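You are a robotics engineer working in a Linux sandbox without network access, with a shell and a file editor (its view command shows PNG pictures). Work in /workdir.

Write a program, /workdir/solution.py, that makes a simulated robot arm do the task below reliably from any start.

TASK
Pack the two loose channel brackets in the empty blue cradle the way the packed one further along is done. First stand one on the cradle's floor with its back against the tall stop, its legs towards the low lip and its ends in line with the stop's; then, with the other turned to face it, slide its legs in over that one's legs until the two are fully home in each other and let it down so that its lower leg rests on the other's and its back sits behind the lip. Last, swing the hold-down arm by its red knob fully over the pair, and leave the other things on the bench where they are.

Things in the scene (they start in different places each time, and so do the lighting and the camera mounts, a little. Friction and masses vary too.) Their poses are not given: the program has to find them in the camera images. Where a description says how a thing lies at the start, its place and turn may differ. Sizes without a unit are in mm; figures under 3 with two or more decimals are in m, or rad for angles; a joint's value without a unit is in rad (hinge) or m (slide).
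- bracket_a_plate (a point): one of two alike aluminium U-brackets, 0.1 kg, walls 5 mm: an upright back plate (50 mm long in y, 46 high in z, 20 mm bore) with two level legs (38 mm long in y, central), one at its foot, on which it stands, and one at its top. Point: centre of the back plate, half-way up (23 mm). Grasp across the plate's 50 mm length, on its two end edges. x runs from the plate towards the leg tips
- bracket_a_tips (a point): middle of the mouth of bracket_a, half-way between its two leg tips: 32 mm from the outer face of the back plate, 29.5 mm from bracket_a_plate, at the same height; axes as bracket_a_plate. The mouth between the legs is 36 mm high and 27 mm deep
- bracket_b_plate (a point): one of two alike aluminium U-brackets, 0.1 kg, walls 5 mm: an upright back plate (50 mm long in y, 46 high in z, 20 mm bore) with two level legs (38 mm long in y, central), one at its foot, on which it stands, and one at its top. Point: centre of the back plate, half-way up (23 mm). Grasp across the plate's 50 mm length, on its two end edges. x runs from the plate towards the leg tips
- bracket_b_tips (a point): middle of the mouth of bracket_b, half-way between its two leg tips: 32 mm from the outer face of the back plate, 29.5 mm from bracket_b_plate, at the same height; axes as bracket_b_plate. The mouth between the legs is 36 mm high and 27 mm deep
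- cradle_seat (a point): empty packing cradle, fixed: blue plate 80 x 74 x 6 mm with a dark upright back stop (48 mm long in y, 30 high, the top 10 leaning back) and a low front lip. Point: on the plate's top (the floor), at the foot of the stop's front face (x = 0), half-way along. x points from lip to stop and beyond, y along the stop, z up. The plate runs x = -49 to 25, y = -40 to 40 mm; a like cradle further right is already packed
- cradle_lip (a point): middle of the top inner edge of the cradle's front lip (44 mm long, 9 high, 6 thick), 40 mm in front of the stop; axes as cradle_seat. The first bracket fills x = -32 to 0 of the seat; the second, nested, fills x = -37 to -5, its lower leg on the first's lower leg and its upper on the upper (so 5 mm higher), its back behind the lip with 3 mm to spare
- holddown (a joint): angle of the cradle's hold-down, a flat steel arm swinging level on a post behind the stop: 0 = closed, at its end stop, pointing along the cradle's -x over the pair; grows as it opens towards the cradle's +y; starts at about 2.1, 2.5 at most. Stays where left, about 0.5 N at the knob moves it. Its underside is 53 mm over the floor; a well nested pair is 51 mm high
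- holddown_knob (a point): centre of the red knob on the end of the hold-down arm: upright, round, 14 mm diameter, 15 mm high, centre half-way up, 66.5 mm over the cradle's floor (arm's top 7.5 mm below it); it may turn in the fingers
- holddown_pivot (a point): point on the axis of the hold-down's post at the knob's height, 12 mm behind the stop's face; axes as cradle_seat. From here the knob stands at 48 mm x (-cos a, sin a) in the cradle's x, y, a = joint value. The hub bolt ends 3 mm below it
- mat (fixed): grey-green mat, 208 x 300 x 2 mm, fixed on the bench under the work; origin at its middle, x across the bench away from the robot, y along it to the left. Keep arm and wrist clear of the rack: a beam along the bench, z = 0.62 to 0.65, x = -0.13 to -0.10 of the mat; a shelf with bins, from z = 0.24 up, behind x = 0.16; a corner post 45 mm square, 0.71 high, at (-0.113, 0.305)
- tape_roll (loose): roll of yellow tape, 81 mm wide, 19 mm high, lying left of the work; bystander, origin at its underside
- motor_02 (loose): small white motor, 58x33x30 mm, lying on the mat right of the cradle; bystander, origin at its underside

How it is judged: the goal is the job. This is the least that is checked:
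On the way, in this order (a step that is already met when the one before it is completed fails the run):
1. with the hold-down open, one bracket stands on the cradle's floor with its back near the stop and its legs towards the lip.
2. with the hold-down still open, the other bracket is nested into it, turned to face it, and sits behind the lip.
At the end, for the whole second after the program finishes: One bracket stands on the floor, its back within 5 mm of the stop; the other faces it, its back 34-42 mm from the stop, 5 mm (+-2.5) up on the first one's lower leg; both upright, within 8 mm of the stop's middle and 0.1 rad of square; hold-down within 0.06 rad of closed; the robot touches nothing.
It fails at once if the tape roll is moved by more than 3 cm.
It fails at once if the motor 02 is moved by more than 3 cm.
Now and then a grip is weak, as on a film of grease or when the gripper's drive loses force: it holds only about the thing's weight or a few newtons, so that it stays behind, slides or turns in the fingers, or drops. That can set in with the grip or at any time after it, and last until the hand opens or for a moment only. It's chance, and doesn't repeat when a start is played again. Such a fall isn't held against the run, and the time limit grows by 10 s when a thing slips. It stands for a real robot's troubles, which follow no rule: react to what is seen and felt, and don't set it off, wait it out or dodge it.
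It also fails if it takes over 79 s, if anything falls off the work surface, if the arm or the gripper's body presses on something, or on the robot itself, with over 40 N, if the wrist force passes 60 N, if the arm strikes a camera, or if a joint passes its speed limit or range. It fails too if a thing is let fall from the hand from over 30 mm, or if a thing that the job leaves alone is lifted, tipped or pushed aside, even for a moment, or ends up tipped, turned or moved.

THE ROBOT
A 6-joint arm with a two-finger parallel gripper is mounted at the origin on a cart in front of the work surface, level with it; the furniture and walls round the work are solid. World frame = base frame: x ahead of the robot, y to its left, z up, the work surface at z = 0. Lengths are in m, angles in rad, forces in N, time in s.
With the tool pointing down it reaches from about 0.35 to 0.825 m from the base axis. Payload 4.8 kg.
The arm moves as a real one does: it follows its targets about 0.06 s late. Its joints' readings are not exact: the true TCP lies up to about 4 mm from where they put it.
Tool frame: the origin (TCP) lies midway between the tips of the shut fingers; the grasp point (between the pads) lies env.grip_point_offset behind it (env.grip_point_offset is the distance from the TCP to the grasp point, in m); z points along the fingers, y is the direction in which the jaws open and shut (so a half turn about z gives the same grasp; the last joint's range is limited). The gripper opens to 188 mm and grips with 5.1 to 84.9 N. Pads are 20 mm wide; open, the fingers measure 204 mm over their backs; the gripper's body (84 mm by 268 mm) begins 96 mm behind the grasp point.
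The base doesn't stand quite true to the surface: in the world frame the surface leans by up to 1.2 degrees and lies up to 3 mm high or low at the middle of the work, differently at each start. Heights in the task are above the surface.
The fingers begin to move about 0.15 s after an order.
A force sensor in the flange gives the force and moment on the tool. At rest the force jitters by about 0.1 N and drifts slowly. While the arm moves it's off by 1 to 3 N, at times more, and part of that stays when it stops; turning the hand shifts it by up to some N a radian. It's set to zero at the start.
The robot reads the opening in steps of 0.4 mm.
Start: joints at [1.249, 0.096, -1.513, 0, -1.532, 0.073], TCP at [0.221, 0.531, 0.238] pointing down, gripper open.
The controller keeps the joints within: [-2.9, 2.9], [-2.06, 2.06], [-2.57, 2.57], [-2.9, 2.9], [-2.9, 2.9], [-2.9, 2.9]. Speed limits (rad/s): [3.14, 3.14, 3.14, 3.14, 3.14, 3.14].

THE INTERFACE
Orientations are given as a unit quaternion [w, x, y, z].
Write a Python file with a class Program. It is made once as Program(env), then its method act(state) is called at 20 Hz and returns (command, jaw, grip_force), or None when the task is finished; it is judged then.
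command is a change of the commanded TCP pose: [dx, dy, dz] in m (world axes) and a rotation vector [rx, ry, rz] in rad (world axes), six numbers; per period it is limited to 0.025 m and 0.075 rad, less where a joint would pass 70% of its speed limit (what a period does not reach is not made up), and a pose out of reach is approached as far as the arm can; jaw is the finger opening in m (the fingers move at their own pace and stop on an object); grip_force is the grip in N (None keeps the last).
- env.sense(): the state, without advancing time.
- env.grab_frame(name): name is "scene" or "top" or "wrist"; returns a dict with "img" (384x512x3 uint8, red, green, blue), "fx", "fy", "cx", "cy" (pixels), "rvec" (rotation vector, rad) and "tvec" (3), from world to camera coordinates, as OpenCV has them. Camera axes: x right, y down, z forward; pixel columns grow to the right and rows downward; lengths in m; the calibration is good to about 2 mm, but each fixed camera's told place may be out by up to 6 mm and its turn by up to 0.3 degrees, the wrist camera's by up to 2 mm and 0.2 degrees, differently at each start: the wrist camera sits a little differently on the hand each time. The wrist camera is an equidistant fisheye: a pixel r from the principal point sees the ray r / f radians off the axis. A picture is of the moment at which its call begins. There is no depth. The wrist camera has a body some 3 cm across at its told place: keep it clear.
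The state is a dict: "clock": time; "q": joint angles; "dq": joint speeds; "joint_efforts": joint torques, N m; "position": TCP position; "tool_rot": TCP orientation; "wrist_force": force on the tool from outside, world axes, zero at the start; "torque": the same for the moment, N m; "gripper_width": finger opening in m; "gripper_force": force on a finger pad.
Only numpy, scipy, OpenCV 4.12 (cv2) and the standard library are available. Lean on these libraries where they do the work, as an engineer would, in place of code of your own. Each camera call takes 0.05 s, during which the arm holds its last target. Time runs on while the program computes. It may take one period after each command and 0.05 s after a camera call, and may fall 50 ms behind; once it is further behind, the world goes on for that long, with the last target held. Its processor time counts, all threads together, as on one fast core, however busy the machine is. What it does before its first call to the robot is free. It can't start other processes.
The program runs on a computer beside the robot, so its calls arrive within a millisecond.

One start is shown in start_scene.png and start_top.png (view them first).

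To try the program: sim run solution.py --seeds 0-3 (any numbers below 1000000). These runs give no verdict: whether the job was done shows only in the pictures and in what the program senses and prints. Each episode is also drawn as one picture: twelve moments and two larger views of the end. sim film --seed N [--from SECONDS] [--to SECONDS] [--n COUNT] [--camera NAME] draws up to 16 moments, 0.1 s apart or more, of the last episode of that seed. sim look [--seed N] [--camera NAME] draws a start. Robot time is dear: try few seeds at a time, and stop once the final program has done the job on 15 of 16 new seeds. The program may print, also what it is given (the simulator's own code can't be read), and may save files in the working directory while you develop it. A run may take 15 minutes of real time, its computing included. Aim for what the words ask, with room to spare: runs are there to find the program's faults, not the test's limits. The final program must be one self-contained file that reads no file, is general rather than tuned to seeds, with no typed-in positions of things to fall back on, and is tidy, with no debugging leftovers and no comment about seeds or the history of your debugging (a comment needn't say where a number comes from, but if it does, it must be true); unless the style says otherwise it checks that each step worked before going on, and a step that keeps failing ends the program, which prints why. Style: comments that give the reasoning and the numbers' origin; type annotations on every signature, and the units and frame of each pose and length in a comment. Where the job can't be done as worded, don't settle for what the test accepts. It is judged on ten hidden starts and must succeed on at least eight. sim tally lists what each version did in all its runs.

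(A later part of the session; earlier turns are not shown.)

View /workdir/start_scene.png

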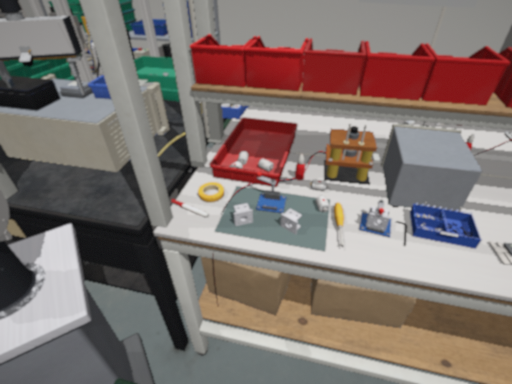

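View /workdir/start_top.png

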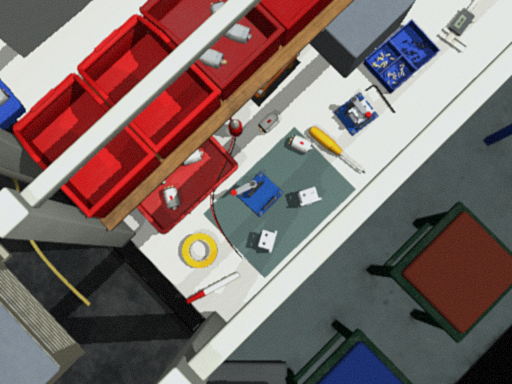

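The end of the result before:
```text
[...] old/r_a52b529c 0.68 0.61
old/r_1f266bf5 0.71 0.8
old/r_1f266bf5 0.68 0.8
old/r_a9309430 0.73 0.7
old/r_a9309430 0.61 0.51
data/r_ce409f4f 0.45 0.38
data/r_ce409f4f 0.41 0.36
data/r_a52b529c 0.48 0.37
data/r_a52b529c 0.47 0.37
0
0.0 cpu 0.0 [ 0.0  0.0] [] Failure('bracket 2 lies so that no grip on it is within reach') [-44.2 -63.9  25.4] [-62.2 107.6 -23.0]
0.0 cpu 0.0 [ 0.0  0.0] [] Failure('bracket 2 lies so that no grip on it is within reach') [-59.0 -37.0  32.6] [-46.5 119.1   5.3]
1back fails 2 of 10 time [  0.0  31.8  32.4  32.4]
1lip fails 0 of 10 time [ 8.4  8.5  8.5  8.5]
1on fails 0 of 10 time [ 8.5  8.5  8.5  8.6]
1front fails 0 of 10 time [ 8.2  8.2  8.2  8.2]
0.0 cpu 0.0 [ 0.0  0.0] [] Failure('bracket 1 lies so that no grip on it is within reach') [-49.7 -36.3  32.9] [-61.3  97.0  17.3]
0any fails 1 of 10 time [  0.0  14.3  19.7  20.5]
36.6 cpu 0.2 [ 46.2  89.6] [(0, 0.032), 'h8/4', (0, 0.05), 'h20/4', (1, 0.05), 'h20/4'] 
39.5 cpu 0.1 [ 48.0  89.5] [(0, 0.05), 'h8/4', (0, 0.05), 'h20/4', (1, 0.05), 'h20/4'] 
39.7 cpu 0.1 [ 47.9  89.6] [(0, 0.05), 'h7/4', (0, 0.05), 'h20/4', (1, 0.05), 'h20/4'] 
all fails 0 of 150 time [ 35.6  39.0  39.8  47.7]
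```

```bash
cd /workdir && grep -n "0.35" solution.py; sed -n 1,620p solution.py
```

```bash
cd /workdir && sed -n 620,1250p solution.py
```

```text
400:    within_reach = pose((0.6, 0, 0))       # middle of the arm's 0.35 to 0.825 m
404:        for guess in search([view], MAT, within_reach, (0.25, 0.35), facing_away, 0.004)[:2]:
426:    if max(scores) < 0.35:  # grey on grey: fewer of its edges show than other things'
613:        return bool((np.abs(self.misfit(index)) < (0.003, 0.006, 0.0035, 0.09, 0.09, 0.07)).all())
679:        centre = pose((-0.0135, 0, 0))  # the bracket's frame, seen from its middle
1091:                                for lean in (0.35, 0.5, 0.65) for yaw in (0, 0.3, -0.3, 0.6)])
1113:                if support(views, BACK_PLATE, place, [(BRACKET, place), *others]) > 0.35:
"""Nest two channel brackets in the empty cradle and close its hold-down.

Units are m, rad, N and s throughout.  A Pose is a 4x4 matrix that places a frame in the
world (the robot's base frame) unless its comment names another parent.  The frames:
  mat      middle of the mat's top; x across the bench, away from the robot; z up
  cradle   the task's cradle_seat: on the floor at the foot of the stop, x from lip to stop
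  bracket  centre of the back plate, x towards the leg tips, y along the plate, z up
  tool     the TCP, z along the fingers, y along the jaws, x towards the wrist camera

The rack's corner post stands between the robot and the cradle, and shapes the whole plan:
  * the arm starts on the wrong side of it, and must fold up to swing past;
  * with an upright tool over the cradle the forearm would be inside it, so the tool works
    leaning towards the front of the bench, which carries wrist and forearm aside;
  * a leaning tool can't turn a bracket right round, so a bracket that faces the wrong way
    is first turned part of the way, put down on the mat and gripped afresh.
"""
from __future__ import annotations

import itertools
from dataclasses import dataclass, replace
from functools import cache, partial
from typing import Any, Callable, Generator, Iterable, Sequence

import cv2
import numpy as np
from numpy.linalg import inv, norm
from numpy.typing import ArrayLike
from scipy.optimize import least_squares
from scipy.spatial import cKDTree
from scipy.spatial.transform import Rotation

cv2.setNumThreads(1)  # all threads' time is charged, so more of them gain nothing

Array = np.ndarray
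Pose = np.ndarray
Command = tuple[Array, float, float]     # TCP step (world), jaw opening, grip force
Steps = Generator[Command, None, Any]    # an action: one Command per period, then its result


class Failure(Exception):
    """The job can't go on; the message says why."""


# ---------------------------------------------------------------------------- geometry

def pose(xyz: ArrayLike = (0, 0, 0), yaw: float = 0, pitch: float = 0, roll: float = 0) -> Pose:
    """Frame at xyz of its parent, turned about its z, then its y, then its x."""
    result = np.eye(4)
    result[:3, :3] = Rotation.from_euler("ZYX", [yaw, pitch, roll]).as_matrix()
    result[:3, 3] = xyz
    return result


def apply(frame: Pose, points: ArrayLike) -> Array:
    """Points given in a frame, expressed in its parent."""
    return np.asarray(points) @ frame[:3, :3].T + frame[:3, 3]


def displaced(frame: Pose, step: ArrayLike) -> Pose:
    """Frame shifted by step[:3] and turned on the spot by step[3:], if given (parent's axes)."""
    step = np.asarray(step, float)
    result = frame.copy()
    result[:3, 3] += step[:3]
    if len(step) == 6:
        result[:3, :3] = cv2.Rodrigues(step[3:])[0] @ frame[:3, :3]
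    return result


def difference(end: Pose, start: Pose) -> Array:
    """The step (shift, rotation vector) that displaces start to end."""
    turn = Rotation.from_matrix(end[:3, :3] @ start[:3, :3].T).as_rotvec()
    return np.r_[end[:3, 3] - start[:3, 3], turn]


def heading(frame: Pose) -> float:
    """Bearing of a frame's x axis in its parent."""
    return float(np.arctan2(frame[1, 0], frame[0, 0]))


def boxes_mm(*spans: Sequence[float]) -> Array:
    """Boxes (n, low/high corner, xyz) in m, from rows of x0, x1, y0, y1, z0, z1 in mm."""
    return np.reshape(spans, (-1, 3, 2)).transpose(0, 2, 1) / 1000


def box_distance(points: Array, boxes: Array) -> Array:
    """Distance of each point from the nearest box (0 inside), all in one frame."""
    each = points[:, None]
    return norm(each - np.clip(each, boxes[:, 0], boxes[:, 1]), axis=2).min(axis=1)


def hidden(points: Array, eye: Array, boxes: Array) -> Array:
    """Whether a box lies between each point and the eye, all in one frame (slab test)."""
    skin = 1e-4  # a box must not hide the points on its own surface
    ray = (eye - points)[:, None] + 1e-12
    low = (boxes[:, 0] + skin - points[:, None]) / ray
    high = (boxes[:, 1] - skin - points[:, None]) / ray
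    enter, leave = np.minimum(low, high).max(axis=2), np.maximum(low, high).min(axis=2)
    return ((enter < leave) & (leave > 0) & (enter < 1)).any(axis=1)


class Shape:
    """A solid made of boxes, with sample points along its sharp edges, in its own frame."""

    def __init__(self, boxes: Array, spacing: float,
                 rings_mm: Iterable[Sequence[float]] = ()) -> None:
        """rings_mm adds level circles (x, y, z, radius in mm): rims of holes and screws."""
        self.boxes = boxes
        points, tangents = [], []
        for box, axis, i, j in itertools.product(boxes, range(3), (0, 1), (0, 1)):
            along, u, v = np.roll(np.eye(3), -axis, axis=0)
            length = (box[1] - box[0]) @ along
            count = int(length / spacing)
            start = box[0] * along + box[i] * u + box[j] * v
            line = start + np.outer((np.arange(count) + 0.5) / max(count, 1) * length, along)
            # An outer edge has material in just one of the four quadrants round it.
            filled = sum(box_distance(line + 1e-4 * (a * u + b * v), boxes) == 0
                         for a in (-1, 1) for b in (-1, 1))
            points.append(line[filled == 1])
            tangents.append(np.tile(along, (len(points[-1]), 1)))
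        for *centre, radius in np.reshape(rings_mm, (-1, 4)) / 1000:
            angle = np.linspace(0, 2 * np.pi, int(2 * np.pi * radius / spacing), endpoint=False)
            points.append(centre + radius * np.c_[np.cos(angle), np.sin(angle), 0 * angle])
            tangents.append(np.c_[-np.sin(angle), np.cos(angle), 0 * angle])
        self.points, self.tangents = np.vstack(points), np.vstack(tangents)


Body = tuple[Shape, Pose]

# Sizes are the task's, except those marked (*), which were measured in camera pictures.
MAT = Shape(boxes_mm((-104, 104, -150, 150, -2, 0)), 0.008)
BRACKET = Shape(boxes_mm((-2.5, 2.5, -25, 25, -23, 23),     # back plate
                         (2.5, 29.5, -19, 19, 18, 23),      # upper leg
                         (2.5, 29.5, -19, 19, -23, -18)),   # lower leg
                0.002, [(19, y, 23, 3.2) for y in (-10, 10)])  # holes in the leg (*)
BACK_PLATE = Shape(BRACKET.boxes[:1], 0.002)
CRADLE = Shape(boxes_mm((-49, 25, -40, 40, -6, 0),          # plate
                        (-46, -40, -22, 22, 0, 9),          # lip
                        (0, 5, -24, 24, 0, 20),             # stop; its thickness (*)
                        (3, 7, -24, 24, 20, 30)),           # its leaning top, as a step (*)
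               0.0025, [(12, 0, 63.5, 5.3)]                 # hub bolt and corner screws (*)
               + [(x, y, 1, 3.9) for x in (-42, 20.3) for y in (-33, 33)])
# The hold-down arm (*) and its knob's rim, closed, in a frame on the pivot at floor level.
HOLDDOWN = Shape(boxes_mm((-53, -8, -6.5, 6.5, 53, 59)), 0.0015, [(-48, 0, 72.5, 6.8)])
# The rack's frame is the mat's as the task describes it; the real mat lies a few cm off that.
RACK = boxes_mm((-135.5, -90.5, 282.5, 327.5, 0, 710),      # corner post
                (-130, -100, -600, 282.5, 620, 650),        # beam
                (160, 600, -600, 400, 240, 1000))           # shelf
POST, POST_AND_BEAM = Shape(RACK[:1], 0.008), Shape(RACK[:2], 0.015)
HAND_BODY = Shape(boxes_mm((-42, 42, -134, 134, -200, -107.5)), 0.015)  # tool frame; its top (*)
HAND_SHELL = boxes_mm((-30, 30, -134, 134, -200, -137))  # the part that blocks the view (*)


def fingers(opening: float) -> Array:
    """Boxes round both fingers in the tool frame: the tip and the thicker shank (*)."""
    gap = opening * 500  # half the opening, in mm
    return boxes_mm((-10, 10, gap, gap + 9, -30, 0), (-12, 12, gap, gap + 18, -108, -30),
                    (-10, 10, -gap - 9, -gap, -30, 0), (-12, 12, -gap - 18, -gap, -108, -30))


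@cache
def finger_points(opening: float) -> Array:
    """Points along the fingers' edges in the tool frame, for clearance checks."""
    return Shape(fingers(opening), 0.008).points


# ---------------------------------------------------------------------------- vision
# Shadows change the colours a great deal, so things are found by their edges: an exhaustive
# search gives rough poses, and a least-squares fit to one or more pictures makes them exact.

# RGB to brightness and two colour differences; these count extra, as shadows change them little.
CHANNELS = np.array([[1 / 3, 1 / 3, 1 / 3], [1, -1, 0], [0, -1, 1]], np.float32)
GAMMA = 2.2  # the usual encoding of a camera's picture
MIN_EDGE = 2.5  # grey levels per pixel; weaker slopes are mostly the camera's noise
MIN_SUPPORT = 0.45  # share of a shape's edges that must be found for it to count as seen


class View:
    """One picture with its calibration."""

    def __init__(self, frame: dict[str, Any], tool: Pose | None = None, opening: float = 0) -> None:
        """tool and opening (the hand at that moment) are given for the wrist camera only."""
        self.rgb = frame["img"].astype(np.float32)
        # Edges are located in linear light: in the picture's own values, blur makes bright
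        # things look some tenths of a pixel too large.
        self.channels, self.light = (cv2.GaussianBlur(cv2.transform(image, CHANNELS), (3, 3), 0.6)
                                     for image in (self.rgb, (self.rgb / 255) ** GAMMA))
        self.focal = np.array([frame["fx"], frame["fy"]])
        self.centre = np.array([frame["cx"], frame["cy"]])
        self.from_world = displaced(np.eye(4), np.r_[frame["tvec"], frame["rvec"]])
        self.eye = inv(self.from_world)[:3, 3]
        self.tool, self.opening = tool, opening

    def project(self, points: Array) -> Array:
        """Pixels of world points."""
        local = apply(self.from_world, points)
        if self.tool is None:
            scale = 1 / local[..., 2]
        else:  # equidistant fisheye
            radius = np.hypot(local[..., 0], local[..., 1]) + 1e-12
            scale = np.arctan2(radius, local[..., 2]) / radius
        return local[..., :2] * scale[..., None] * self.focal + self.centre

    def sees(self, points: Array, bodies: Iterable[Body]) -> Array:
        """Which world points are in the picture and hidden neither by a body nor by the hand."""
        pixels = self.project(points)
        seen = ((pixels > 3) & (pixels < np.array(self.rgb.shape[1::-1]) - 4)).all(axis=1)
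        solids = [(shape.boxes, place) for shape, place in bodies]
        if self.tool is not None:
            slack = np.array([[-0.002], [0.002]])  # the camera's mount is 2 mm uncertain
            solids.append((np.vstack([HAND_SHELL, fingers(self.opening)]) + slack, self.tool))
        for boxes, place in solids:
            to_local = inv(place)
            seen &= ~hidden(apply(to_local, points), apply(to_local, self.eye), boxes)
        return seen

    def unexplained(self, bodies: Sequence[Body]) -> Array:
        """Picture-sized mask: 0 along the visible edges of the bodies, 1 elsewhere."""
        mask = np.ones(self.rgb.shape[:2], np.float32)
        for shape, place in bodies:
            points = apply(place, shape.points)
            columns, rows = np.rint(self.project(points[self.sees(points, bodies)])).astype(int).T
            mask[rows, columns] = 0
        return cv2.erode(mask, np.ones((5, 5), np.uint8))

    def colour(self, points: Array) -> Array:
        """Median RGB over some world points."""
        return np.median(sample(self.rgb, self.project(points)[None])[0], axis=0)


def sample(image: Array, pixels: Array) -> Array:
    """The image's values at a 2-D array of pixel positions."""
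    return cv2.remap(image, pixels.astype(np.float32), None, cv2.INTER_LINEAR,
                     borderMode=cv2.BORDER_REPLICATE)


EDGE_BINS = 12  # edge directions told apart in the search, over a half turn


def edge_evidence(views: Sequence[View], masks: Sequence[Array], grid: Array) -> Array:
    """For each edge direction, how clearly an edge crosses each point of a flat world grid."""
    angles = np.arange(EDGE_BINS) * 2 * np.pi / EDGE_BINS
    weights = -np.array([np.cos(angles), np.sin(angles)], np.float32)
    total = np.zeros((*grid.shape[:2], EDGE_BINS), np.float32)
    for view, mask in zip(views, masks):
        pixels = view.project(grid)
        flat = sample(view.channels, pixels)
        dx, dy = (cv2.Sobel(flat, -1, *order, scale=1 / 8) for order in ((1, 0), (0, 1)))
        # Doubled-angle form of the gradient: the same whichever side of the edge is brighter.
        doubled = np.dstack([(dx * dx - dy * dy).sum(axis=2), 2 * (dx * dy).sum(axis=2)])
        doubled /= norm(doubled, axis=2, keepdims=True) + (2 * MIN_EDGE) ** 2
        agreement = np.maximum((doubled * sample(mask, pixels)[..., None]) @ weights, 0)
        total += agreement * agreement * agreement
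    # Taking off the local mean keeps clutter from scoring as well as a clean edge.
    total = (total - cv2.blur(total, (11, 11))) / len(views)
    return np.ascontiguousarray(total.transpose(2, 0, 1))


def search(views: Sequence[View], shape: Shape, area: Pose, half_size: ArrayLike,
           attitudes: Iterable[Pose], cell: float, known: Sequence[Body] = ()) -> list[Pose]:
    """Slide the shape, as seen from above, over a level rectangle round the origin of `area`.

    attitudes are poses in the area's frame that give the turns and heights to try.
    The edges of `known` bodies don't count.
    Returns the best place for each attitude, the best match first.
    """
    pad = int(norm(shape.points, axis=1).max() / cell) + 2
    nx, ny = np.ceil(np.asarray(half_size) / cell).astype(int)
    y, x = np.mgrid[-ny - pad:ny + pad + 1, -nx - pad:nx + pad + 1] * cell
    layer = 2 * cell  # height step: at under 45 degrees of slant it costs less than a cell
    masks = [view.unexplained(known) for view in views]
    evidence: dict[int, Array] = {}
    matches = []
    for attitude in attitudes:
        points, tangents = apply(attitude, shape.points), shape.tangents @ attitude[:3, :3].T
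        shown = ~hidden(shape.points, attitude[2, :3] * 100, shape.boxes)
        shown &= np.abs(tangents[:, 2]) < 0.7
        direction = np.rint(np.arctan2(tangents[:, 1], tangents[:, 0]) / np.pi * EDGE_BINS)
        marks = np.rint(np.c_[points / [cell, cell, layer], direction % EDGE_BINS]).astype(int)
< truncated lines 286-357 >
... Array) -> Pose:
        return guess @ displaced(np.eye(4), to_step @ values)

    def residuals(values: Array, edges: list[tuple[View, Array, Array, Array]], scale: float) -> Array:
        place = placed(values)
        miss = np.concatenate([(view.project(apply(place, points)) * normals).sum(axis=1) - target
                               for view, points, normals, target in edges])
        # Cauchy loss on the edges only: stray matches must give way, the doubts must not.
        return np.r_[values, np.sign(miss) * scale * np.sqrt(np.log1p((miss / scale) ** 2))]

    for reach in reaches:
        edges = []
        for view in views:
            points, pixels, normals, miss = match_edges(view, shape, placed(unknowns), others, reach)
            ok = np.isfinite(miss)
            edges.append((view, points[ok], normals[ok], ((pixels * normals).sum(axis=1) + miss)[ok]))
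        unknowns = least_squares(residuals, unknowns, args=(edges, reach / 3), ftol=1e-3, max_nfev=12).x
    return support(views, shape, placed(unknowns), others), placed(unknowns)


def best_fit(views: Sequence[View], shape: Shape, guesses: Iterable[Pose], doubt: ArrayLike,
             others: Sequence[Body] = ()) -> tuple[float, Pose]:
    """The best supported of the fits from several guesses."""
    return max((fit(views, shape, guess, doubt, others) for guess in guesses), key=lambda f: f[0])


def track(views: Sequence[View], guess: Pose, doubt: ArrayLike,
          others: Sequence[Body]) -> tuple[float, Pose]:
    """Fit a bracket that is expected at `guess`; returns (support, pose).

    White on white shows no edge, and a fit may then jump to the next one it finds.  So fits
    that start beside the guess, or reach far, only count if they are clearly better.
    """
    near = fit(views, BRACKET, guess, doubt, others, (3, 2))
    if near[0] > 0.85:
        return near
    fits = [fit(views, BRACKET, guess @ pose((0, y, 0)), doubt, others, reaches)
            for y, reaches in ((0, (8, 4, 2)), (-0.003, (3, 2)), (0.003, (3, 2)))]
    far = max(fits, key=lambda f: f[0])
    return far if far[0] > near[0] + 0.06 else near


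def turns(count: int, height: float = 0, pitch: float = 0, roll: float = 0) -> list[Pose]:
    """Attitudes for a search, evenly spread over a full turn."""
    return [pose((0, 0, height), yaw, pitch, roll)
            for yaw in np.linspace(-np.pi, np.pi, count, endpoint=False)]


def find_mat(fixed_views: Sequence[View]) -> Pose:
    """The mat's pose from the fixed cameras, good to about a centimetre."""
    within_reach = pose((0.6, 0, 0))       # middle of the arm's 0.35 to 0.825 m
    facing_away = turns(120)[30:90]        # its x axis points away from the robot
    candidates = []
    for view in fixed_views:
        for guess in search([view], MAT, within_reach, (0.25, 0.35), facing_away, 0.004)[:2]:
            # The cameras' calibrations disagree by some pixels, so each gets its own fit.
            candidates.append([fit([v], MAT, guess, (0.01, 0.01, 0, 0, 0, 0.05), reaches=(8, 4, 2))
                               for v in fixed_views])
    (q1, one), (q2, other) = max(candidates, key=lambda fits: fits[0][0] + fits[1][0])
    if (q1 + q2) / 2 < MIN_SUPPORT:
        raise Failure("the mat is not to be seen")
    return displaced(one, difference(other, one) / 2)


def find_rack(fixed_views: Sequence[View], mat: Pose) -> Pose:
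    """The rack's frame, searched for up to 6 cm round the mat's: the beam first, then the post."""
    doubt, reaches = (0.01, 0.01, 0.002, 0.015, 0.015, 0.01), (8, 5, 3, 2)
    _, rough = best_fit(fixed_views, POST_AND_BEAM,
                        [mat @ pose((x, 0, 0)) for x in np.linspace(-0.06, 0.06, 13)], doubt)
    # That leaves open the shift along the beam, and the rack's lean under it.
    beam = np.array([-0.115, 0, 0.65])  # rack frame: middle of its top
    across = apply(inv(mat) @ rough, beam)[0]
    racks = [fit(fixed_views, POST_AND_BEAM, mat @ pose((across, y, beam[2]), pitch=pitch) @ pose(-beam),
                 doubt, reaches=reaches)[1]
             for y in np.linspace(-0.05, 0.05, 11) for pitch in (-0.012, 0.012)]
    scores = [support(fixed_views, POST, rack, [(POST_AND_BEAM, rack)]) for rack in racks]
    if max(scores) < 0.35:  # grey on grey: fewer of its edges show than other things'
        raise Failure("the rack's post is not to be seen")
    return racks[int(np.argmax(scores))]


def holddown_frame(cradle: Pose, angle: float) -> Pose:
    """HOLDDOWN's frame at a joint value; the pivot is 12 mm behind the stop's face."""
    return cradle @ pose((0.012, 0, 0), yaw=-angle)


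def find_holddown(view: View, cradle: Pose) -> float:
    """The hold-down's joint value, from where its knob is red and its edges fit."""
    knob_top = np.array([[-0.048, y, 0.074] for y in (-0.003, 0, 0.003)])
    guesses = []
    for angle in np.arange(0, 2.55, 0.08):
        frame = holddown_frame(cradle, angle)
        red, green, blue = view.colour(apply(frame, knob_top))
        if red > 1.5 * max(green, blue):
            guesses.append(frame)
    if not guesses:
        raise Failure("the hold-down's knob is not to be seen")
    _, frame = best_fit([view], HOLDDOWN, guesses, (0.0003, 0.0003, 0, 0, 0, 0.1))
    return -heading(inv(cradle) @ frame)


# ---------------------------------------------------------------------------- reach and paths

# Link lengths and sideways offsets, fitted to the arm's own joint and TCP readings.
SHOULDER_HEIGHT, UPPER_ARM, FOREARM, WRIST_TO_TCP = 0.2439, 0.3863, 0.5367, 0.3692
FOREARM_OFFSET, WRIST_OFFSET = 0.0108, 0.0527
LINK_RADIUS = 0.043                          # of forearm and wrist (*)
# The elbow's drive sticks out to the left, where no camera shows it.  It passes the post at
# 47 mm from its axis but not at 30; its length is unknown, and taken amply.
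ELBOW_RADIUS, ELBOW_LENGTH = 0.047, 0.24
CAMERA = np.array([0.069, -0.009, -0.203])   # tool frame, from its calibration
RACK_MARGIN = 0.015    # for the errors of the rack's pose and of the arm
RESERVE = 0.005        # extra when choosing a grip, so that the plan survives a closer look
THING_MARGIN = 0.004   # between fingers or a carried bracket and things on the mat
MAX_LEAN = 0.95        # any more and the gripper's body comes down near the brackets' tops
TRAVEL_HEIGHT = 0.10   # of the TCP over the mat; the knob, the tallest thing on it, ends at 0.08
# Mat frame (x, y), far from the post, where the upright tool is clear at any yaw: for a hand
# that carries a bracket, over the mat's corner; an empty hand may go further out.
TURNING_PLACE, FREE_TURNING_PLACE = (-0.07, -0.115), (-0.11, -0.12)


def leaning(tcp: ArrayLike, yaw: float, lean: float) -> Pose:
    """Tool pointing down, its camera side towards `yaw`, the wrist leaning the other way."""
    return pose(tcp, yaw, -lean, np.pi)


def reachable(tools: Array, rack: Pose, reserve: float = RESERVE) -> Array:
    """For tool poses (n, 4, 4): whether the joints are in range and the arm clears the rack."""
    def unit(vectors: Array) -> Array:
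        return vectors / norm(vectors, axis=1, keepdims=True)

    up, pointing = np.array([0.0, 0.0, 1.0]), tools[:, :3, 2]
    wrist = tools[:, :3, 3] - WRIST_TO_TCP * pointing
    # The wrist is offset along joint 5's axis, which depends on the forearm: iterate.
    axis5 = unit(np.cross(up, wrist))
    for _ in range(4):
        end = wrist + WRIST_OFFSET * axis5
        radius, height = norm(end[:, :2], axis=1), end[:, 2] - SHOULDER_HEIGHT
        span = np.hypot(radius, height)
        q1 = np.arctan2(end[:, 1], end[:, 0]) - FOREARM_OFFSET / radius
        cosine = (UPPER_ARM ** 2 + span ** 2 - FOREARM ** 2) / (2 * UPPER_ARM * span)
        q2 = np.arctan2(radius, height) - np.arccos(np.clip(cosine, -1, 1))
        outward = np.c_[np.cos(q1), np.sin(q1), 0 * q1]
        elbow = (UPPER_ARM * (np.sin(q2)[:, None] * outward + np.outer(np.cos(q2), up))
                 + SHOULDER_HEIGHT * up + FOREARM_OFFSET * np.cross(up, outward))
        axis5 = unit(np.cross(end - elbow, pointing))
    q6_size = np.arccos(np.clip(-(axis5 * tools[:, :3, 1]).sum(axis=1), -1, 1))

    def gap(points: Array) -> Array:
        distance = box_distance(apply(inv(rack), points.reshape(-1, 3)), RACK)
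        return distance.reshape(points.shape[:2]).min(axis=1)

    links = np.concatenate([np.linspace(elbow, end, 24, axis=1),
                            np.stack([end + 0.04 * axis5, wrist - 0.02 * axis5], axis=1)], axis=1)
    hand = np.vstack([HAND_BODY.points, CAMERA + [0.02, 0, 0]])
    hand = hand @ tools[:, :3, :3].transpose(0, 2, 1) + tools[:, None, :3, 3]
    drive = np.linspace(elbow, elbow + ELBOW_LENGTH * np.cross(up, outward), 9, axis=1)
    gaps = gap(links) - LINK_RADIUS, gap(drive) - ELBOW_RADIUS, gap(hand)
    clear = np.min(gaps, axis=0) > RACK_MARGIN + reserve
    # Joint 6 ends at 2.9 (a reserve of 1 mm counts as 0.01 rad), the elbow at a span of 0.30;
    # with the tool in line with the forearm, the wrist would be singular.
    in_range = ((q6_size < 2.83 - 10 * reserve) & (span > 0.32) & (span < 0.88)
                & (norm(np.cross(end - elbow, pointing), axis=1) > 0.4 * FOREARM))
    return clear & in_range & (pointing[:, 2] < -np.cos(MAX_LEAN - 10 * reserve))


def blend(start: Pose, end: Pose, shares: Array) -> Array:
    """Tool poses between two: place, yaw, lean and roll each change evenly.

    So a held bracket stays upright, and yaw never takes the way through joint 6's limit.
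    """
    centre = np.array([-0.3, 0, np.pi])  # yaw -0.3 is about mid-range of joint 6 over the mat
    angles = Rotation.from_matrix([start[:3, :3], end[:3, :3]]).as_euler("ZYX")
    angles = (angles - centre + np.pi) % (2 * np.pi) - np.pi + centre
    weights = np.c_[1 - shares, shares]
    poses = np.tile(np.eye(4), (len(shares), 1, 1))
    poses[:, :3, :3] = Rotation.from_euler("ZYX", weights @ angles).as_matrix()
    poses[:, :3, 3] = weights @ [start[:3, 3], end[:3, 3]]
    return poses


def along(waypoints: Sequence[Pose], count: int = 16) -> Array:
    """Tool poses spread along a route, for checking it."""
    return np.vstack([blend(a, b, np.linspace(0, 1, count))
                      for a, b in itertools.pairwise(waypoints)])


def clearance(points: Array, frames: Array, bodies: Iterable[Body]) -> Array:
    """For each of the frames (n, 4, 4): the least distance from its points to the bodies."""
    world = (points @ frames[:, :3, :3].transpose(0, 2, 1) + frames[:, None, :3, 3]).reshape(-1, 3)
    distances = [box_distance(apply(inv(place), world), shape.boxes) for shape, place in bodies]
    return np.min(distances, axis=0).reshape(len(frames), len(points)).min(axis=1)


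@dataclass(frozen=True)
class Grip:
    """A way to hold a bracket."""
    tool: Pose      # in the bracket's frame
    width: float    # between the pads


def grips(pad_mm: ArrayLike, yaw: float, leans: Iterable[float], width: float) -> list[Grip]:
    """Grips with the grasp point (11.5 mm behind the TCP) at pad_mm of the bracket's frame."""
    return [Grip(leaning(np.divide(pad_mm, 1000), yaw, lean) @ pose((0, 0, 0.0115)), width)
            for lean in leans]


# In the cradle the wrist must lean towards the lip: over the first bracket's legs, and over
# the second's back.  The first is held high, so that the fingertips pass above the stop.
WORK_LEANS = (0.56, 0.66, 0.46, 0.76)  # in order of preference
PACKING_GRIPS = (grips((2.5, 0, 18), np.pi, WORK_LEANS, 0.05), grips((0, 0, 9), 0, WORK_LEANS, 0.05))
SIDE_LEANS = (0.45, 0.3, 0.6, 0.15, 0.72, 0.84)
# For turning a bracket on the mat, in order of preference:
TURNING_GRIPS = (
    # on the plate's ends;
    [g for yaw in (0, np.pi) for g in grips((0, 0, 13), yaw, np.linspace(-1.12, 1.12, 21), 0.05)],
    # between its back and the tip of its upper leg, if the post is in the way of those;
    [g for yaw in (np.pi / 2, -np.pi / 2) for g in grips((13.5, 0, 18), yaw, SIDE_LEANS, 0.032)],
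    # across a leg, at 45 degrees, to stand up one that has fallen on its back.
    grips((26, 0, 20.5), np.pi, [np.pi / 4], 0.038) + grips((26, 0, 20.5), 0, [-np.pi / 4], 0.038))
OTHER_WAY_UP = pose(roll=np.pi)  # which leaves a bracket looking the same

# Where the brackets belong, in the cradle's frame: backs at x = 0 and -37 mm, the second 5 mm up.
SEATS = (pose((-0.0025, 0, 0.023), yaw=np.pi), pose((-0.0345, 0, 0.028)))
# Where they are brought to, 5 mm above the lip: the first over the middle of the 40 mm between
# lip and stop, the second with its tips 3 mm short of the cradle's plate, so that it can still
# be set down flat on the mat if it is seen to have slipped.
ENTRIES = (displaced(SEATS[0], (-0.004, 0, 0.014)), displaced(SEATS[1], (-0.047, 0, 0.009)))
TRIAL_LIFT = 0.008  # enough to show a weak grip, too little for a fall to topple the bracket
JAW_ROOM = 0.018  # the jaws open this much wider than what they go round


class Bench:
    """Where things are believed to be, and the plans that follow from it."""

    def __init__(self, rack: Pose, mat: Pose, cradle: Pose) -> None:
        self.rack, self.mat, self.cradle = rack, mat, cradle
        self.up = mat[:3, 2]
        self.brackets: list[Pose] = []  # in packing order, once that is chosen

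    def others(self, index: int) -> list[Body]:
        """The cradle and the brackets but one."""
        return [(CRADLE, self.cradle)] + [(BRACKET, place) for i, place in enumerate(self.brackets)
                                          if i != index]

    def height(self, frame: Pose) -> float:
        """Of a frame's origin over the mat."""
        return float((frame[:3, 3] - self.mat[:3, 3]) @ self.up)

    def raised(self, frame: Pose, rise: float) -> Pose:
        return displaced(frame, rise * self.up)

    def hover(self, tool: Pose) -> Pose:
        """At travel height over a tool pose, drawn back a little so that the camera sees it."""
        back = displaced(tool, -0.03 * tool[:3, 2])
        return self.raised(back, max(TRAVEL_HEIGHT - self.height(back), 0))

    def misfit(self, index: int) -> Array:
        """Shift and turn of a bracket from its seat, in the cradle's axes."""
        return difference(inv(self.cradle) @ self.brackets[index], SEATS[index])

    def seated(self, index: int) -> bool:
        """Within the 3 mm to spare behind the lip, in line, square, and not up on the lip (4 mm)."""
        return bool((np.abs(self.misfit(index)) < (0.003, 0.006, 0.0035, 0.09, 0.09, 0.07)).all())

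    def route(self, start: Pose, end: Pose, turning_place: Sequence[float],
              reserve: float = 0) -> list[Pose] | None:
        """Tool waypoints that keep the arm off the rack: direct, or by the turning place."""
        place = apply(self.mat, (*turning_place, max(self.height(start), self.height(end))))
        first, middle, last = (leaning(place, heading(tool), 0) for tool in along([start, end], 3))
        for via in ([], [middle], [first], [last], [first, last]):
```

```text
        for via in ([], [middle], [first], [last], [first, last]):
            if reachable(along([start, *via, end])[1:], self.rack, reserve).all():
                return [start, *via, end]
        return None

    def carry_route(self, index: int, held: Pose, start: Pose, end: Pose,
                    reserve: float = 0) -> list[Pose] | None:
        """Tool waypoints that take a bracket (`held`: tool frame) from one pose to another.

        The first is the trial lift.  Then the lowest clear route is taken,
        as a bracket that falls only a little stays upright.
        """
        load = np.vstack([apply(held, BRACKET.points[::3]), finger_points(0.05)])
        trial = self.raised(start, TRIAL_LIFT)
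        lowest = apply(inv(self.mat) @ trial, BRACKET.points)[:, 2].min()
        for floor in (0, 0.02, 0.058):  # its underside clears: the mat, the lip, the other bracket
            lifted = self.raised(trial, max(floor - lowest, 0))
            arrived = self.raised(end, max(floor + 0.023 - self.height(end), 0))
            route = self.route(lifted @ inv(held), arrived @ inv(held), TURNING_PLACE, reserve)
            if route:
                gaps = clearance(load, along(route), [(MAT, self.mat), *self.others(index)])
                if gaps.min() >= min(THING_MARGIN, gaps[0] - 0.001, gaps[-1] - 0.001):
                    return [trial @ inv(held), *route, end @ inv(held)]
        return None

    def usable(self, options: Sequence[Grip], index: int, place: Pose) -> list[Grip]:
        """The grips with which the open hand can come down on a bracket at `place`."""
        tools = np.array([place @ grip.tool for grip in options])
        hovers = np.array([self.hover(tool) for tool in tools])
        fine = reachable(tools, self.rack) & reachable(hovers, self.rack)
        result = []
        for grip, tool, hover in itertools.compress(zip(options, tools, hovers), fine):
            points, way = finger_points(grip.width + JAW_ROOM), along([hover, tool], 5)
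            if clearance(points, way, [(MAT, self.mat), *self.others(index)]).min() > THING_MARGIN:
                result.append(grip)
        return result

    def packing_grip(self, index: int, place: Pose) -> Grip | None:
        """A grip that serves both at `place` and in the cradle, if there is one."""
        for grip in self.usable(PACKING_GRIPS[index], index, place):
            entry, seat = (self.cradle @ p[index] @ grip.tool for p in (ENTRIES, SEATS))
            if reachable(np.array([entry, seat, self.hover(seat)]), self.rack).all():
                return grip
        return None

    def plan_turn(self, index: int, options: Sequence[Grip],
                  halfway: bool = False) -> tuple[Grip, Pose] | None:
        """A grip, and a pose on the mat from which the bracket can then be packed.

        With `halfway` any upright pose will do, near the turning place, for a second go.
        """
        start = self.brackets[index]
        options = self.usable(options, index, start)
        if not options:
            return None
        # The strip of mat in front of the cradle is free but for the brackets.  Poses that
        # face the way of the seat and lie close by are tried first (1 rad counts as 50 mm).
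        aim = heading(inv(self.mat) @ self.cradle @ SEATS[index])
        near = apply(self.mat, (*TURNING_PLACE, 0)) if halfway else start[:3, 3]
        centre = pose((-0.0135, 0, 0))  # the bracket's frame, seen from its middle
        most = 3 if halfway else 1      # rad still to turn afterwards
        spots = [(self.mat @ pose((x, y, 0.023), aim + turn) @ centre, abs(turn))
                 for x in (-0.045, -0.07) for y in np.arange(-0.115, 0.1, 0.025)
                 for turn in np.arange(-most, most + 0.1, 0.5)]
        spots.sort(key=lambda spot: 0.05 * spot[1] + norm(spot[0][:3, 3] - near))
        for spot, _ in spots:
            if clearance(BRACKET.points[::3], spot[None], self.others(index))[0] < 0.015:
                continue
            for grip in self.usable(options, index, spot):
                if ((halfway or self.packing_grip(index, spot))
                        and self.carry_route(index, inv(grip.tool), start, spot, RESERVE)):
                    return grip, spot
        return None

    def choose_order(self) -> None:
        """Order the brackets so that only the first needs turning, by its plate if possible."""
        left_last = sorted(self.brackets, key=lambda place: (inv(self.mat) @ place)[1, 3])
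        for options, (first, second) in itertools.product(TURNING_GRIPS, (left_last, left_last[::-1])):
            self.brackets = [self.cradle @ SEATS[0], second]
            if self.packing_grip(1, second):
                self.brackets = [first, second]
                if self.packing_grip(0, first) or self.plan_turn(0, options):
                    return
        self.brackets = left_last  # then it takes more than one turn


# ---------------------------------------------------------------------------- motion

PERIOD = 0.05
ACCELERATION = 1.0  # m/s^2; gentle, as a tenth of gravity adds little to the load on a grip
GRIP_FORCE = 30.0   # resists the few newtons of seating, yet gives way before the wrist's limit
TOUCH_FORCE = 4.0   # above the 1 to 3 N that the sensor is off by in motion
BUMP_FORCE = 18.0   # a quick rise of this much is a collision


class Mishap(Exception):
    """Something slipped or was bumped; the step can be tried again after a fresh look."""


class Arm:
    """Streams TCP goals and watches the force and the grip."""

    def __init__(self, env: Any, state: dict[str, Any]) -> None:
        self.env, self.state = env, state
        self.goal = self.sent = self.tool
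        # Commands are relative to a first target that is not told, and that lies some mm from
        # the first reading.  This shift and turn (world) makes up for it; look() learns it.
        self.trim, self.looks = np.zeros(6), 0
        self.calm_force = self.force  # follows the sensor's drift
        self.jaw, self.squeeze = self.width, GRIP_FORCE
        self.held_width: float | None = None

    @property
    def tool(self) -> Pose:
        turn = Rotation.from_quat(self.state["tool_rot"], scalar_first=True).as_rotvec()
        return displaced(np.eye(4), np.r_[self.state["position"], turn])

    @property
    def force(self) -> Array:
        return np.array(self.state["wrist_force"])

    @property
    def width(self) -> float:
        return float(self.state["gripper_width"])

    def step(self, goal: Pose) -> Steps:
        """Command one period."""
        target = displaced(goal, self.trim)
        command = difference(target, self.sent)
        self.goal, self.sent = goal, target
        yield command, self.jaw, self.squeeze
        self.calm_force += 0.05 * (self.force - self.calm_force)
        if norm(self.force - self.calm_force) > BUMP_FORCE:
            self.goal, self.calm_force = self.tool, self.force
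            raise Mishap("the hand bumped into something")
        if self.held_width is not None and abs(self.width - self.held_width) > 0.002:
            self.held_width = None
            raise Mishap("the bracket left the grip")

    def wait(self, seconds: float) -> Steps:
        for _ in range(round(seconds / PERIOD)):
            yield from self.step(self.goal)

    def follow(self, path: Callable[[Array], Array], speed: float) -> Steps:
        """Run along a path (shares 0 to 1 -> poses), easing in and out; speed is the peak."""
        steps = np.array([difference(b, a) for a, b in itertools.pairwise(path(np.linspace(0, 1, 6)))])
        length, turn = norm(steps[:, :3], axis=1).sum(), norm(steps[:, 3:], axis=1).sum()
        # Trapezoid profile: up to 1.35 rad/s (the limit is 1.5); short moves get short ramps.
        cruise = max(length / speed, turn / 1.35, PERIOD)
        ramp = min(max(0.25, speed / ACCELERATION), cruise + 0.1)
        rates = np.convolve(*(np.ones(int(np.ceil(seconds / PERIOD))) for seconds in (cruise, ramp)))
        for goal in path(np.cumsum(rates) / rates.sum()):
            yield from self.step(goal)

    def move(self, *waypoints: Pose, speed: float = 0.25) -> Steps:
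        """Go from waypoint to waypoint, stopping at each."""
        for end in waypoints:
            if not np.allclose(end, self.goal):
                yield from self.follow(partial(blend, self.goal, end), speed)

    def feel(self, direction: Array, free: float, further: float) -> Steps:
        """Advance along a world direction until something resists; returns whether it did.

        The first `free` of the way should be empty, so rubbing is put up with there;
        the `further` part is taken slowly.
        """
        yield from self.wait(0.15)
        start, zero, gone = self.goal, self.force, 0.0
        # Joints that reverse stick at first, so the way is measured by the readings, and
        # the goal may run up to 6 mm ahead of them.
        while gone < free + further + 0.006:
            # 8 mm/s overshoots by under 1 mm; up to 50 mm/s while well short of the contact.
            gone += PERIOD * np.clip(min(0.008 + 8 * gone, 5 * (free - gone)), 0.008, 0.05)
            yield from self.step(displaced(start, gone * direction))
            reached = difference(self.tool, start)[:3] @ direction
            touching = (zero - self.force) @ direction > TOUCH_FORCE * (2 if reached < free else 1)
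            if touching or reached > free + further:
                break
        # The servos would press ever harder towards a goal beyond the contact: aim just short.
        self.goal = displaced(start, (reached - 0.0008) * direction)
        yield from self.wait(0.1)
        return touching

    def set_jaws(self, opening: float, squeeze: float | None = None) -> Steps:
        """Move the fingers and wait until they have stopped."""
        self.jaw, self.squeeze, self.held_width = opening, squeeze or self.squeeze, None
        yield from self.wait(0.25)  # they start 0.15 s late
        for _ in range(15):
            before = self.width
            yield from self.wait(0.1)
            if abs(self.width - before) < 0.0005:
                return

    def look(self) -> Steps:
        """Let the arm settle; returns the wrist camera's View."""
        yield from self.wait(0.25)
        self.looks += 1
        self.trim += difference(self.goal, self.tool) / min(self.looks, 5)  # a running mean
        return View(self.env.grab_frame("wrist"), self.tool, self.width)


# ---------------------------------------------------------------------------- the job

# Doubts for fit(), along and about a thing's own axes.
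STANDING = (0.003, 0.003, 0, 0, 0, 0.05)          # one picture tells height poorly: keep it
LEVEL = (0.003, 0.003, 0.001, 0, 0, 0.05)
NEARLY_LEVEL = (0.002, 0.002, 0.001, 0, 0.02, 0.02)
ANYHOW = (0.004, 0.004, 0.003, 0.1, 0.15, 0.08)
# How a dropped bracket may lie, as height of its origin over the mat and pitch: upright on mat,
# floor or lip; propped on an edge of the cradle; on its back; on its leg tips.
RESTING = [attitude for height, pitch in (
    (0.023, 0), (0.029, 0), (0.036, 0), (0.023, -0.3), (0.03, -0.3), (0.03, 0.3), (0.037, 0.3),
    (0.0025, -np.pi / 2), (0.0295, np.pi / 2)) for attitude in turns(48, height, pitch)]
TRIES = 4  # of each step
KNOB_WIDTH = 0.014
KNOB_FORCE = 8.0   # a light pinch, as 0.5 N moves the hold-down
KNOB_FEEL = 0.08   # rad; this last bit (4 mm) is as good as straight, and is felt along


@dataclass(frozen=True)
class Hold:
    """A bracket in the hand; both poses are in the tool's frame."""
    actual: Pose    # using the height at which it stood when it was gripped
    apparent: Pose  # from the picture alone, as later checks for slip will see it


@dataclass(frozen=True)
class Stroke:
    """One pull on the hold-down's knob."""
    angles: tuple[float, float]  # joint values at its start and end
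    yaws: tuple[float, float]    # of the tool then, in the cradle's frame
    lean: float


class Program:
    """Runs the job as a generator that yields one command per period."""

    arm: Arm
    bench: Bench

    def __init__(self, env: Any) -> None:
        self.env = env
        self.steps: Steps | None = None
        self.jaw_middle = 0.0  # tool y at which the camera, a little off its mount, sees it

    def act(self, state: dict[str, Any]) -> Command | None:
        if self.steps is None:
            self.arm, self.steps = Arm(self.env, state), self.job()
        self.arm.state = state
        try:
            return next(self.steps, None)
        except (Failure, Mishap) as reason:
            print(f"Stopped: {reason}.")
            return None

    def job(self) -> Steps:
        fixed_views = [View(self.env.grab_frame(name)) for name in ("top", "scene")]
        mat = find_mat(fixed_views)
        rack = find_rack(fixed_views, mat)
        yield from self.pass_post(rack)
        yield from self.survey(rack, mat)
        bench = self.bench
        bench.choose_order()
        tries = [0, 0]
        while not (bench.seated(0) and bench.seated(1)):
            # A second bracket that lies on the cradle must come off before the first is redone.
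            in_the_way = not bench.seated(0) and clearance(
                BRACKET.points, bench.brackets[1][None], bench.others(1))[0] < 0.003
            index = int(bench.seated(0) or in_the_way)
            tries[index] += 1
            if tries[index] > TRIES:
                raise Failure(f"bracket {index + 1} is not in its seat after {TRIES} tries")
            try:
                yield from self.turn_on_mat(index) if in_the_way else self.pack(index)
            except Mishap as mishap:
                print(f"Bracket {index + 1}: {mishap}; looking for it afresh.")
                yield from self.recover(index)
        yield from self.close_holddown()
        print("Done: the pair is nested and the hold-down closed.")

    def pass_post(self, rack: Pose) -> Steps:
        """Fold the arm in, swing it past the corner post and reach out on the other side."""
        post = apply(rack, RACK[0].mean(axis=0))
        bearing = np.arctan2(post[1], post[0])
        # The post's corner takes 32 mm, the camera sticks out 90 mm, and 55 mm are to spare.
        radius = norm(post[:2]) - 0.177
        start = self.arm.goal[:3, 3]  # its height is kept: the rack is close overhead here
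        # 0.7 rad past the post, the gripper's 134 mm half-width clears it on the way out.
        begin, end = np.arctan2(start[1], start[0]) - 0.18, bearing - 0.7

        def swing(shares: Array) -> Array:
            return np.array([pose(yaw=begin + share * (end - begin))
                             @ leaning((radius, 0, start[2]), 0, 0) for share in shares])

        self.arm.jaw = 0.13  # wide enough to keep the fingers out of the survey pictures
        yield from self.arm.move(swing(np.zeros(1))[0], speed=0.38)
        yield from self.arm.follow(swing, 0.38)
        # On the way out it comes down, to pass under the beam.
< truncated lines 299-311 >
...:
            raise Failure("the wrist camera doesn't show the mat and the empty cradle")
        self.bench = bench = Bench(rack, mat, cradle)
        for index in range(2):
            others = bench.others(index)
            guesses = search(views, BRACKET, mat, (0.1, 0.15), turns(60, 0.023), 0.00177, others)
            quality, place = best_fit(views, BRACKET, guesses[:5], LEVEL, others)
            if quality < MIN_SUPPORT:
                raise Failure("there are not two brackets to be seen on the mat")
            bench.brackets.append(place)

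    def travel(self, end: Pose) -> Steps:
        """Take the empty hand to a pose at travel height."""
        route = self.bench.route(self.arm.goal, end, FREE_TURNING_PLACE)
        if route is None:
            raise Failure("there is no way clear of the rack for the hand")
        yield from self.arm.move(*route[1:])

    def refit_cradle(self, view: View) -> None:
        """Find the cradle again from close by, so that the arm's errors there cancel out."""
        bench = self.bench
        quality, cradle = fit([view], CRADLE, bench.cradle, (0.002, 0.002, 0, 0, 0, 0.02),
                              [(BRACKET, place) for place in bench.brackets])
        if quality > MIN_SUPPORT:
            shift = cradle @ inv(bench.cradle)
            bench.brackets = [shift @ place if bench.seated(i) else place
                              for i, place in enumerate(bench.brackets)]
            bench.cradle = cradle

    def refit_bracket(self, view: View, index: int, guess: Pose, doubt: ArrayLike) -> Pose:
        """Update a bracket's pose from a picture in which it should be near `guess`."""
        quality, place = track([view], guess, doubt, self.bench.others(index))
        self.bench.brackets[index] = place
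        if quality < MIN_SUPPORT:
            raise Mishap("it is not where it should be")
        return place

    def inspect(self, view: View, count: int) -> None:
        """Update the poses of the cradle and of the `count` brackets put in it."""
        self.refit_cradle(view)
        for index in reversed(range(count)):
            self.refit_bracket(view, index, self.bench.cradle @ SEATS[index], NEARLY_LEVEL)

    def pack(self, index: int) -> Steps:
        """Take a bracket from wherever it is to its seat, and see where it ends up."""
        arm, bench = self.arm, self.bench
        for turned in itertools.count():
            if grip := bench.packing_grip(index, bench.brackets[index]):
                break
            if turned == TRIES:
                raise Failure(f"bracket {index + 1} can't be turned to face the right way")
            yield from self.turn_on_mat(index)
        hold = yield from self.pick(index, grip)
        view = yield from self.carry(index, hold, bench.cradle @ ENTRIES[index])
        # With bracket and cradle in one picture, the errors of arm and camera drop out.
        held = inv(view.tool) @ bench.brackets[index]
        self.refit_cradle(view)
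        # The first goes down before it is pushed home, so that its back meets the upright
        # part of the stop; the second slides in over the lip and the first one's legs.
        slide, _, drop = np.abs(SEATS[index][:3, 3] - ENTRIES[index][:3, 3])
        early_drop = 0.009 if index == 0 else 0
        yield from arm.move(bench.raised(bench.cradle @ ENTRIES[index], -early_drop) @ inv(held),
                            speed=0.04)
        yield from arm.feel(bench.cradle[:3, 0], slide - 0.003, 0.005)
        yield from arm.feel(-bench.up, drop - early_drop - 0.002, 0.005)
        bench.brackets[index] = bench.cradle @ SEATS[index]
        yield from self.let_go()
        self.inspect((yield from arm.look()), index + 1)

    def turn_on_mat(self, index: int) -> Steps:
        """Pick a bracket up and put it down on the mat in a better pose."""
        bench = self.bench
        place = bench.brackets[index]
        for halfway, options, alias in itertools.product((False, True), TURNING_GRIPS,
                                                         (place, place @ OTHER_WAY_UP)):
            bench.brackets[index] = alias
            if plan := bench.plan_turn(index, options, halfway):
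                break
        else:
            raise Failure(f"bracket {index + 1} lies so that no grip on it is within reach")
        grip, spot = plan
        hold = yield from self.pick(index, grip)
        yield from self.carry(index, hold, bench.raised(spot, TRIAL_LIFT))
        yield from self.arm.feel(-bench.up, TRIAL_LIFT - 0.003, 0.007)
        bench.brackets[index] = spot  # the next pick checks this
        yield from self.let_go()

    def pick(self, index: int, grip: Grip) -> Steps:
        """Look at a bracket from close by and grip it; returns the Hold."""
        arm, bench = self.arm, self.bench
        arm.jaw = grip.width + JAW_ROOM
        yield from self.travel(bench.hover(bench.brackets[index] @ grip.tool))
        place = self.refit_bracket((yield from arm.look()), index, bench.brackets[index], STANDING)
        yield from arm.move(place @ grip.tool @ pose((0, -self.jaw_middle, 0)), speed=0.1)
        for _ in range(TRIES):
            yield from arm.set_jaws(0, GRIP_FORCE)
            if abs(arm.width - grip.width) > 0.002:
                raise Mishap(f"the jaws shut to {arm.width * 1000:.0f} mm")
            view = yield from arm.look()
            if arm.state["gripper_force"] > 0.85 * GRIP_FORCE:
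                break
            print(f"Bracket {index + 1}: the grip feels weak; gripping again.")
            yield from arm.set_jaws(grip.width + JAW_ROOM)
        else:
            raise Failure("the gripper doesn't reach its force")
        arm.held_width = arm.width
        apparent, actual = (inv(view.tool) @ self.refit_bracket(view, index, place, doubt)
                            for doubt in (NEARLY_LEVEL, STANDING))
        self.jaw_middle = (actual @ grip.tool)[1, 3]
        return Hold(actual, apparent)

    def carry(self, index: int, hold: Hold, end: Pose) -> Steps:
        """Lift a bracket, take it to `end` and check it after both; returns the last View."""
        route = self.bench.carry_route(index, hold.actual, self.bench.brackets[index], end)
        if route is None:
            raise Mishap("there is no clear way for it")
        for leg in (route[:1], route[1:]):
            yield from self.arm.move(*leg, speed=0.11)
            view = yield from self.arm.look()
            expected = view.tool @ hold.apparent
            seen = self.refit_bracket(view, index, expected, NEARLY_LEVEL)
            slip = difference(seen, expected)
            # Less than this is allowed for; more would use up the 5 mm of room over the lip.
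            if norm(slip[:3]) > 0.003 or norm(slip[3:]) > 0.06:
                raise Mishap("it moved in the fingers")
            self.bench.brackets[index] = seen @ inv(hold.apparent) @ hold.actual
        return view

    def let_go(self) -> Steps:
        """Open the jaws and rise to travel height."""
        yield from self.arm.set_jaws(self.arm.width + JAW_ROOM)
        yield from self.arm.move(self.bench.hover(self.arm.goal), speed=0.15)

    def recover(self, index: int) -> Steps:
        """Set down whatever is in the hand and find the bracket again."""
        arm, bench = self.arm, self.bench
        if arm.jaw == 0:
            yield from arm.set_jaws(0)
            if arm.width > 0.004:  # still holding it: let it down, at most to the deepest grip's height
                yield from arm.feel(-bench.up, 0, max(bench.height(arm.goal) - 0.02, 0.001))
        yield from arm.set_jaws(0.05 + JAW_ROOM)
        yield from arm.move(bench.hover(arm.goal), speed=0.15)
        # Most often it simply stands on the mat, under where it was last seen.
        last = inv(bench.mat) @ bench.brackets[index]
        guess = bench.mat @ pose((*last[:2, 3], 0.023), heading(last))
        if clearance(BRACKET.points, guess[None], bench.others(index))[0] > 0.001:
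            quality, place = track([(yield from arm.look())], guess, STANDING, bench.others(index))
            if quality > 0.7:
                bench.brackets[index] = place
                return
        yield from self.look_around(index)

    def look_around(self, index: int) -> Steps:
        """Search two pictures of the place under the hand for a bracket, however it lies."""
        arm, bench = self.arm, self.bench
        x, y, _ = apply(inv(bench.mat) @ arm.goal, (0, 0, 0.03))
        area = bench.mat @ pose((x - 0.015, y, 0))
        arm.jaw = 0.15
        views = []
        for side in (-0.055, 0.005):
            options = np.array([area @ leaning((-0.035, side, TRAVEL_HEIGHT), yaw, lean)
                                for lean in (0.35, 0.5, 0.65) for yaw in (0, 0.3, -0.3, 0.6)])
            for tool in options[reachable(options, bench.rack)][:1]:
                yield from self.travel(tool)
                views.append((yield from arm.look()))
        views = views or [(yield from arm.look())]
        # The other bracket may have been knocked if it is near; it has to be known first,
        # so that its edges are not taken for the lost one's.
        other = 1 - index
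        knocked = False
        if norm(difference(bench.brackets[other], area)[:2]) < 0.08:
            quality, bench.brackets[other] = track(views, bench.brackets[other], NEARLY_LEVEL,
                                                   bench.others(other))
            knocked = quality < MIN_SUPPORT
        for lost in (index, other) if knocked else (index,):
            others = bench.others(lost)
            guesses = search(views, BRACKET, area, (0.07, 0.06), RESTING, 0.00177, others)
            fits = [best_fit(views, BRACKET, guesses[:10], ANYHOW, others)]
            # Nested brackets share most edges, so the search misses them: try the seat and two
            # places up on the lip as well, and believe them if the back plate shows there.
            for shift in ((0, 0, 0), (-0.005, 0, 0.003), (-0.011, 0, 0.004)):
                quality, place = track(views, bench.cradle @ displaced(SEATS[lost], shift),
                                       NEARLY_LEVEL, others)
                if support(views, BACK_PLATE, place, [(BRACKET, place), *others]) > 0.35:
                    fits.append((quality, place))
            quality, bench.brackets[lost] = max(fits, key=lambda f: f[0])
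            if quality < MIN_SUPPORT:
                raise Failure(f"bracket {lost + 1} is not to be found in a pose it can be picked from")

    def close_holddown(self) -> Steps:
        """Swing the hold-down until it is seen to be shut."""
        for attempt in itertools.count():
            view = yield from self.arm.look()
            self.refit_cradle(view)
            angle = find_holddown(view, self.bench.cradle)
            if angle < 0.035:  # the task allows 0.06
                self.inspect(view, 2)
                if not (self.bench.seated(0) and self.bench.seated(1)):
                    raise Failure("the pair has shifted under the hold-down")
                return
            if attempt == TRIES:
                raise Failure(f"the hold-down is still {angle:.2f} rad open after {TRIES} tries")
            try:
                yield from self.swing_knob(angle)
            except Mishap as mishap:
                print(f"Hold-down: {mishap}.")
            yield from self.arm.set_jaws(KNOB_WIDTH + JAW_ROOM)
            self.arm.jaw = 0.09
            yield from self.arm.move(self.bench.hover(self.arm.goal), speed=0.15)

    def knob_path(self, stroke: Stroke, shares: Array) -> Array:
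        """Tool poses along a stroke, for shares from 0 to 1."""
        # The TCP is 5 mm past and 3 mm above the knob's centre: the leaning pads then cover
        # its upper half, and their low corner stays 3 mm or more over the arm.
        pinch = leaning((0.005, self.jaw_middle, 0.003), 0, stroke.lean)
        weights = np.c_[1 - shares, shares]
        return np.array([self.bench.cradle
                         @ pose((0.012 - 0.048 * np.cos(a), 0.048 * np.sin(a), 0.0665), yaw) @ pinch
                         for a, yaw in zip(weights @ stroke.angles, weights @ stroke.yaws)])

    def plan_strokes(self, angle: float) -> list[Stroke]:
        """Strokes that shut the hold-down from a joint value.

        A knob that has to turn far in the fingers rolls along a pad and wedges, so the hand
        turns with it.  The post leaves room for about 1 rad of that: a long way is split.
        """
        def clear(stroke: Stroke) -> bool:
            way = self.knob_path(stroke, np.linspace(0, 1, 5))
            hovers = [self.bench.hover(tool) for tool in way[[0, -1]]]
            return bool(reachable(np.vstack([way, hovers]), self.bench.rack).all())

        stops = (angle, 0.9, KNOB_FEEL) if angle > 1.1 else (angle, min(angle, KNOB_FEEL))
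        for share, lean in itertools.product((0.9, 0.7, 0.4), (0.6, 0.7, 0.8)):
            strokes = []
            for start, end in itertools.pairwise(stops):
                options = (Stroke((start, end), (yaw, yaw + share * (start - end)), lean)
                           for yaw in (0, -0.15, -0.3, 0.15, 0.3, 0.45))
                strokes += itertools.islice(filter(clear, options), 1)
            if len(strokes) == len(stops) - 1:
                return strokes
        raise Failure("the rack keeps the hand from the hold-down's knob")

    def swing_knob(self, angle: float) -> Steps:
        """Pinch the knob lightly and lead it round to the end stop."""
        arm, bench = self.arm, self.bench
        arm.jaw = 0.06
        yield from self.travel(bench.hover(*self.knob_path(self.plan_strokes(angle)[0], np.zeros(1))))
        view = yield from arm.look()
        self.refit_cradle(view)
        arm.jaw = KNOB_WIDTH + JAW_ROOM
        angle = find_holddown(view, bench.cradle)
        for number, stroke in enumerate(self.plan_strokes(angle)):
            if number > 0:
                yield from arm.set_jaws(KNOB_WIDTH + JAW_ROOM)
            stroke = replace(stroke, angles=(angle, stroke.angles[1]))
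            start, end = self.knob_path(stroke, np.array([0.0, 1.0]))
            yield from arm.move(start, speed=0.08)
            yield from arm.wait(0.15)
            yield from arm.set_jaws(0, KNOB_FORCE)
            if abs(arm.width - KNOB_WIDTH) > 0.004:
                raise Mishap(f"the jaws shut to {arm.width * 1000:.0f} mm, not on the knob")
            yield from arm.follow(partial(self.knob_path, stroke), 0.05)
            yield from arm.wait(0.15)
            # Under load the arm stops short: go on from where the knob has really got to.
            lag = difference(arm.tool, end)[:3]
            opening = holddown_frame(bench.cradle, stroke.angles[1])[:3, 1]
            angle = stroke.angles[1] + lag @ opening / 0.048
            arm.goal = displaced(end, lag)
        yield from arm.feel(-bench.cradle[:3, 1], 0, 0.048 * max(angle, 0) + 0.003)
```

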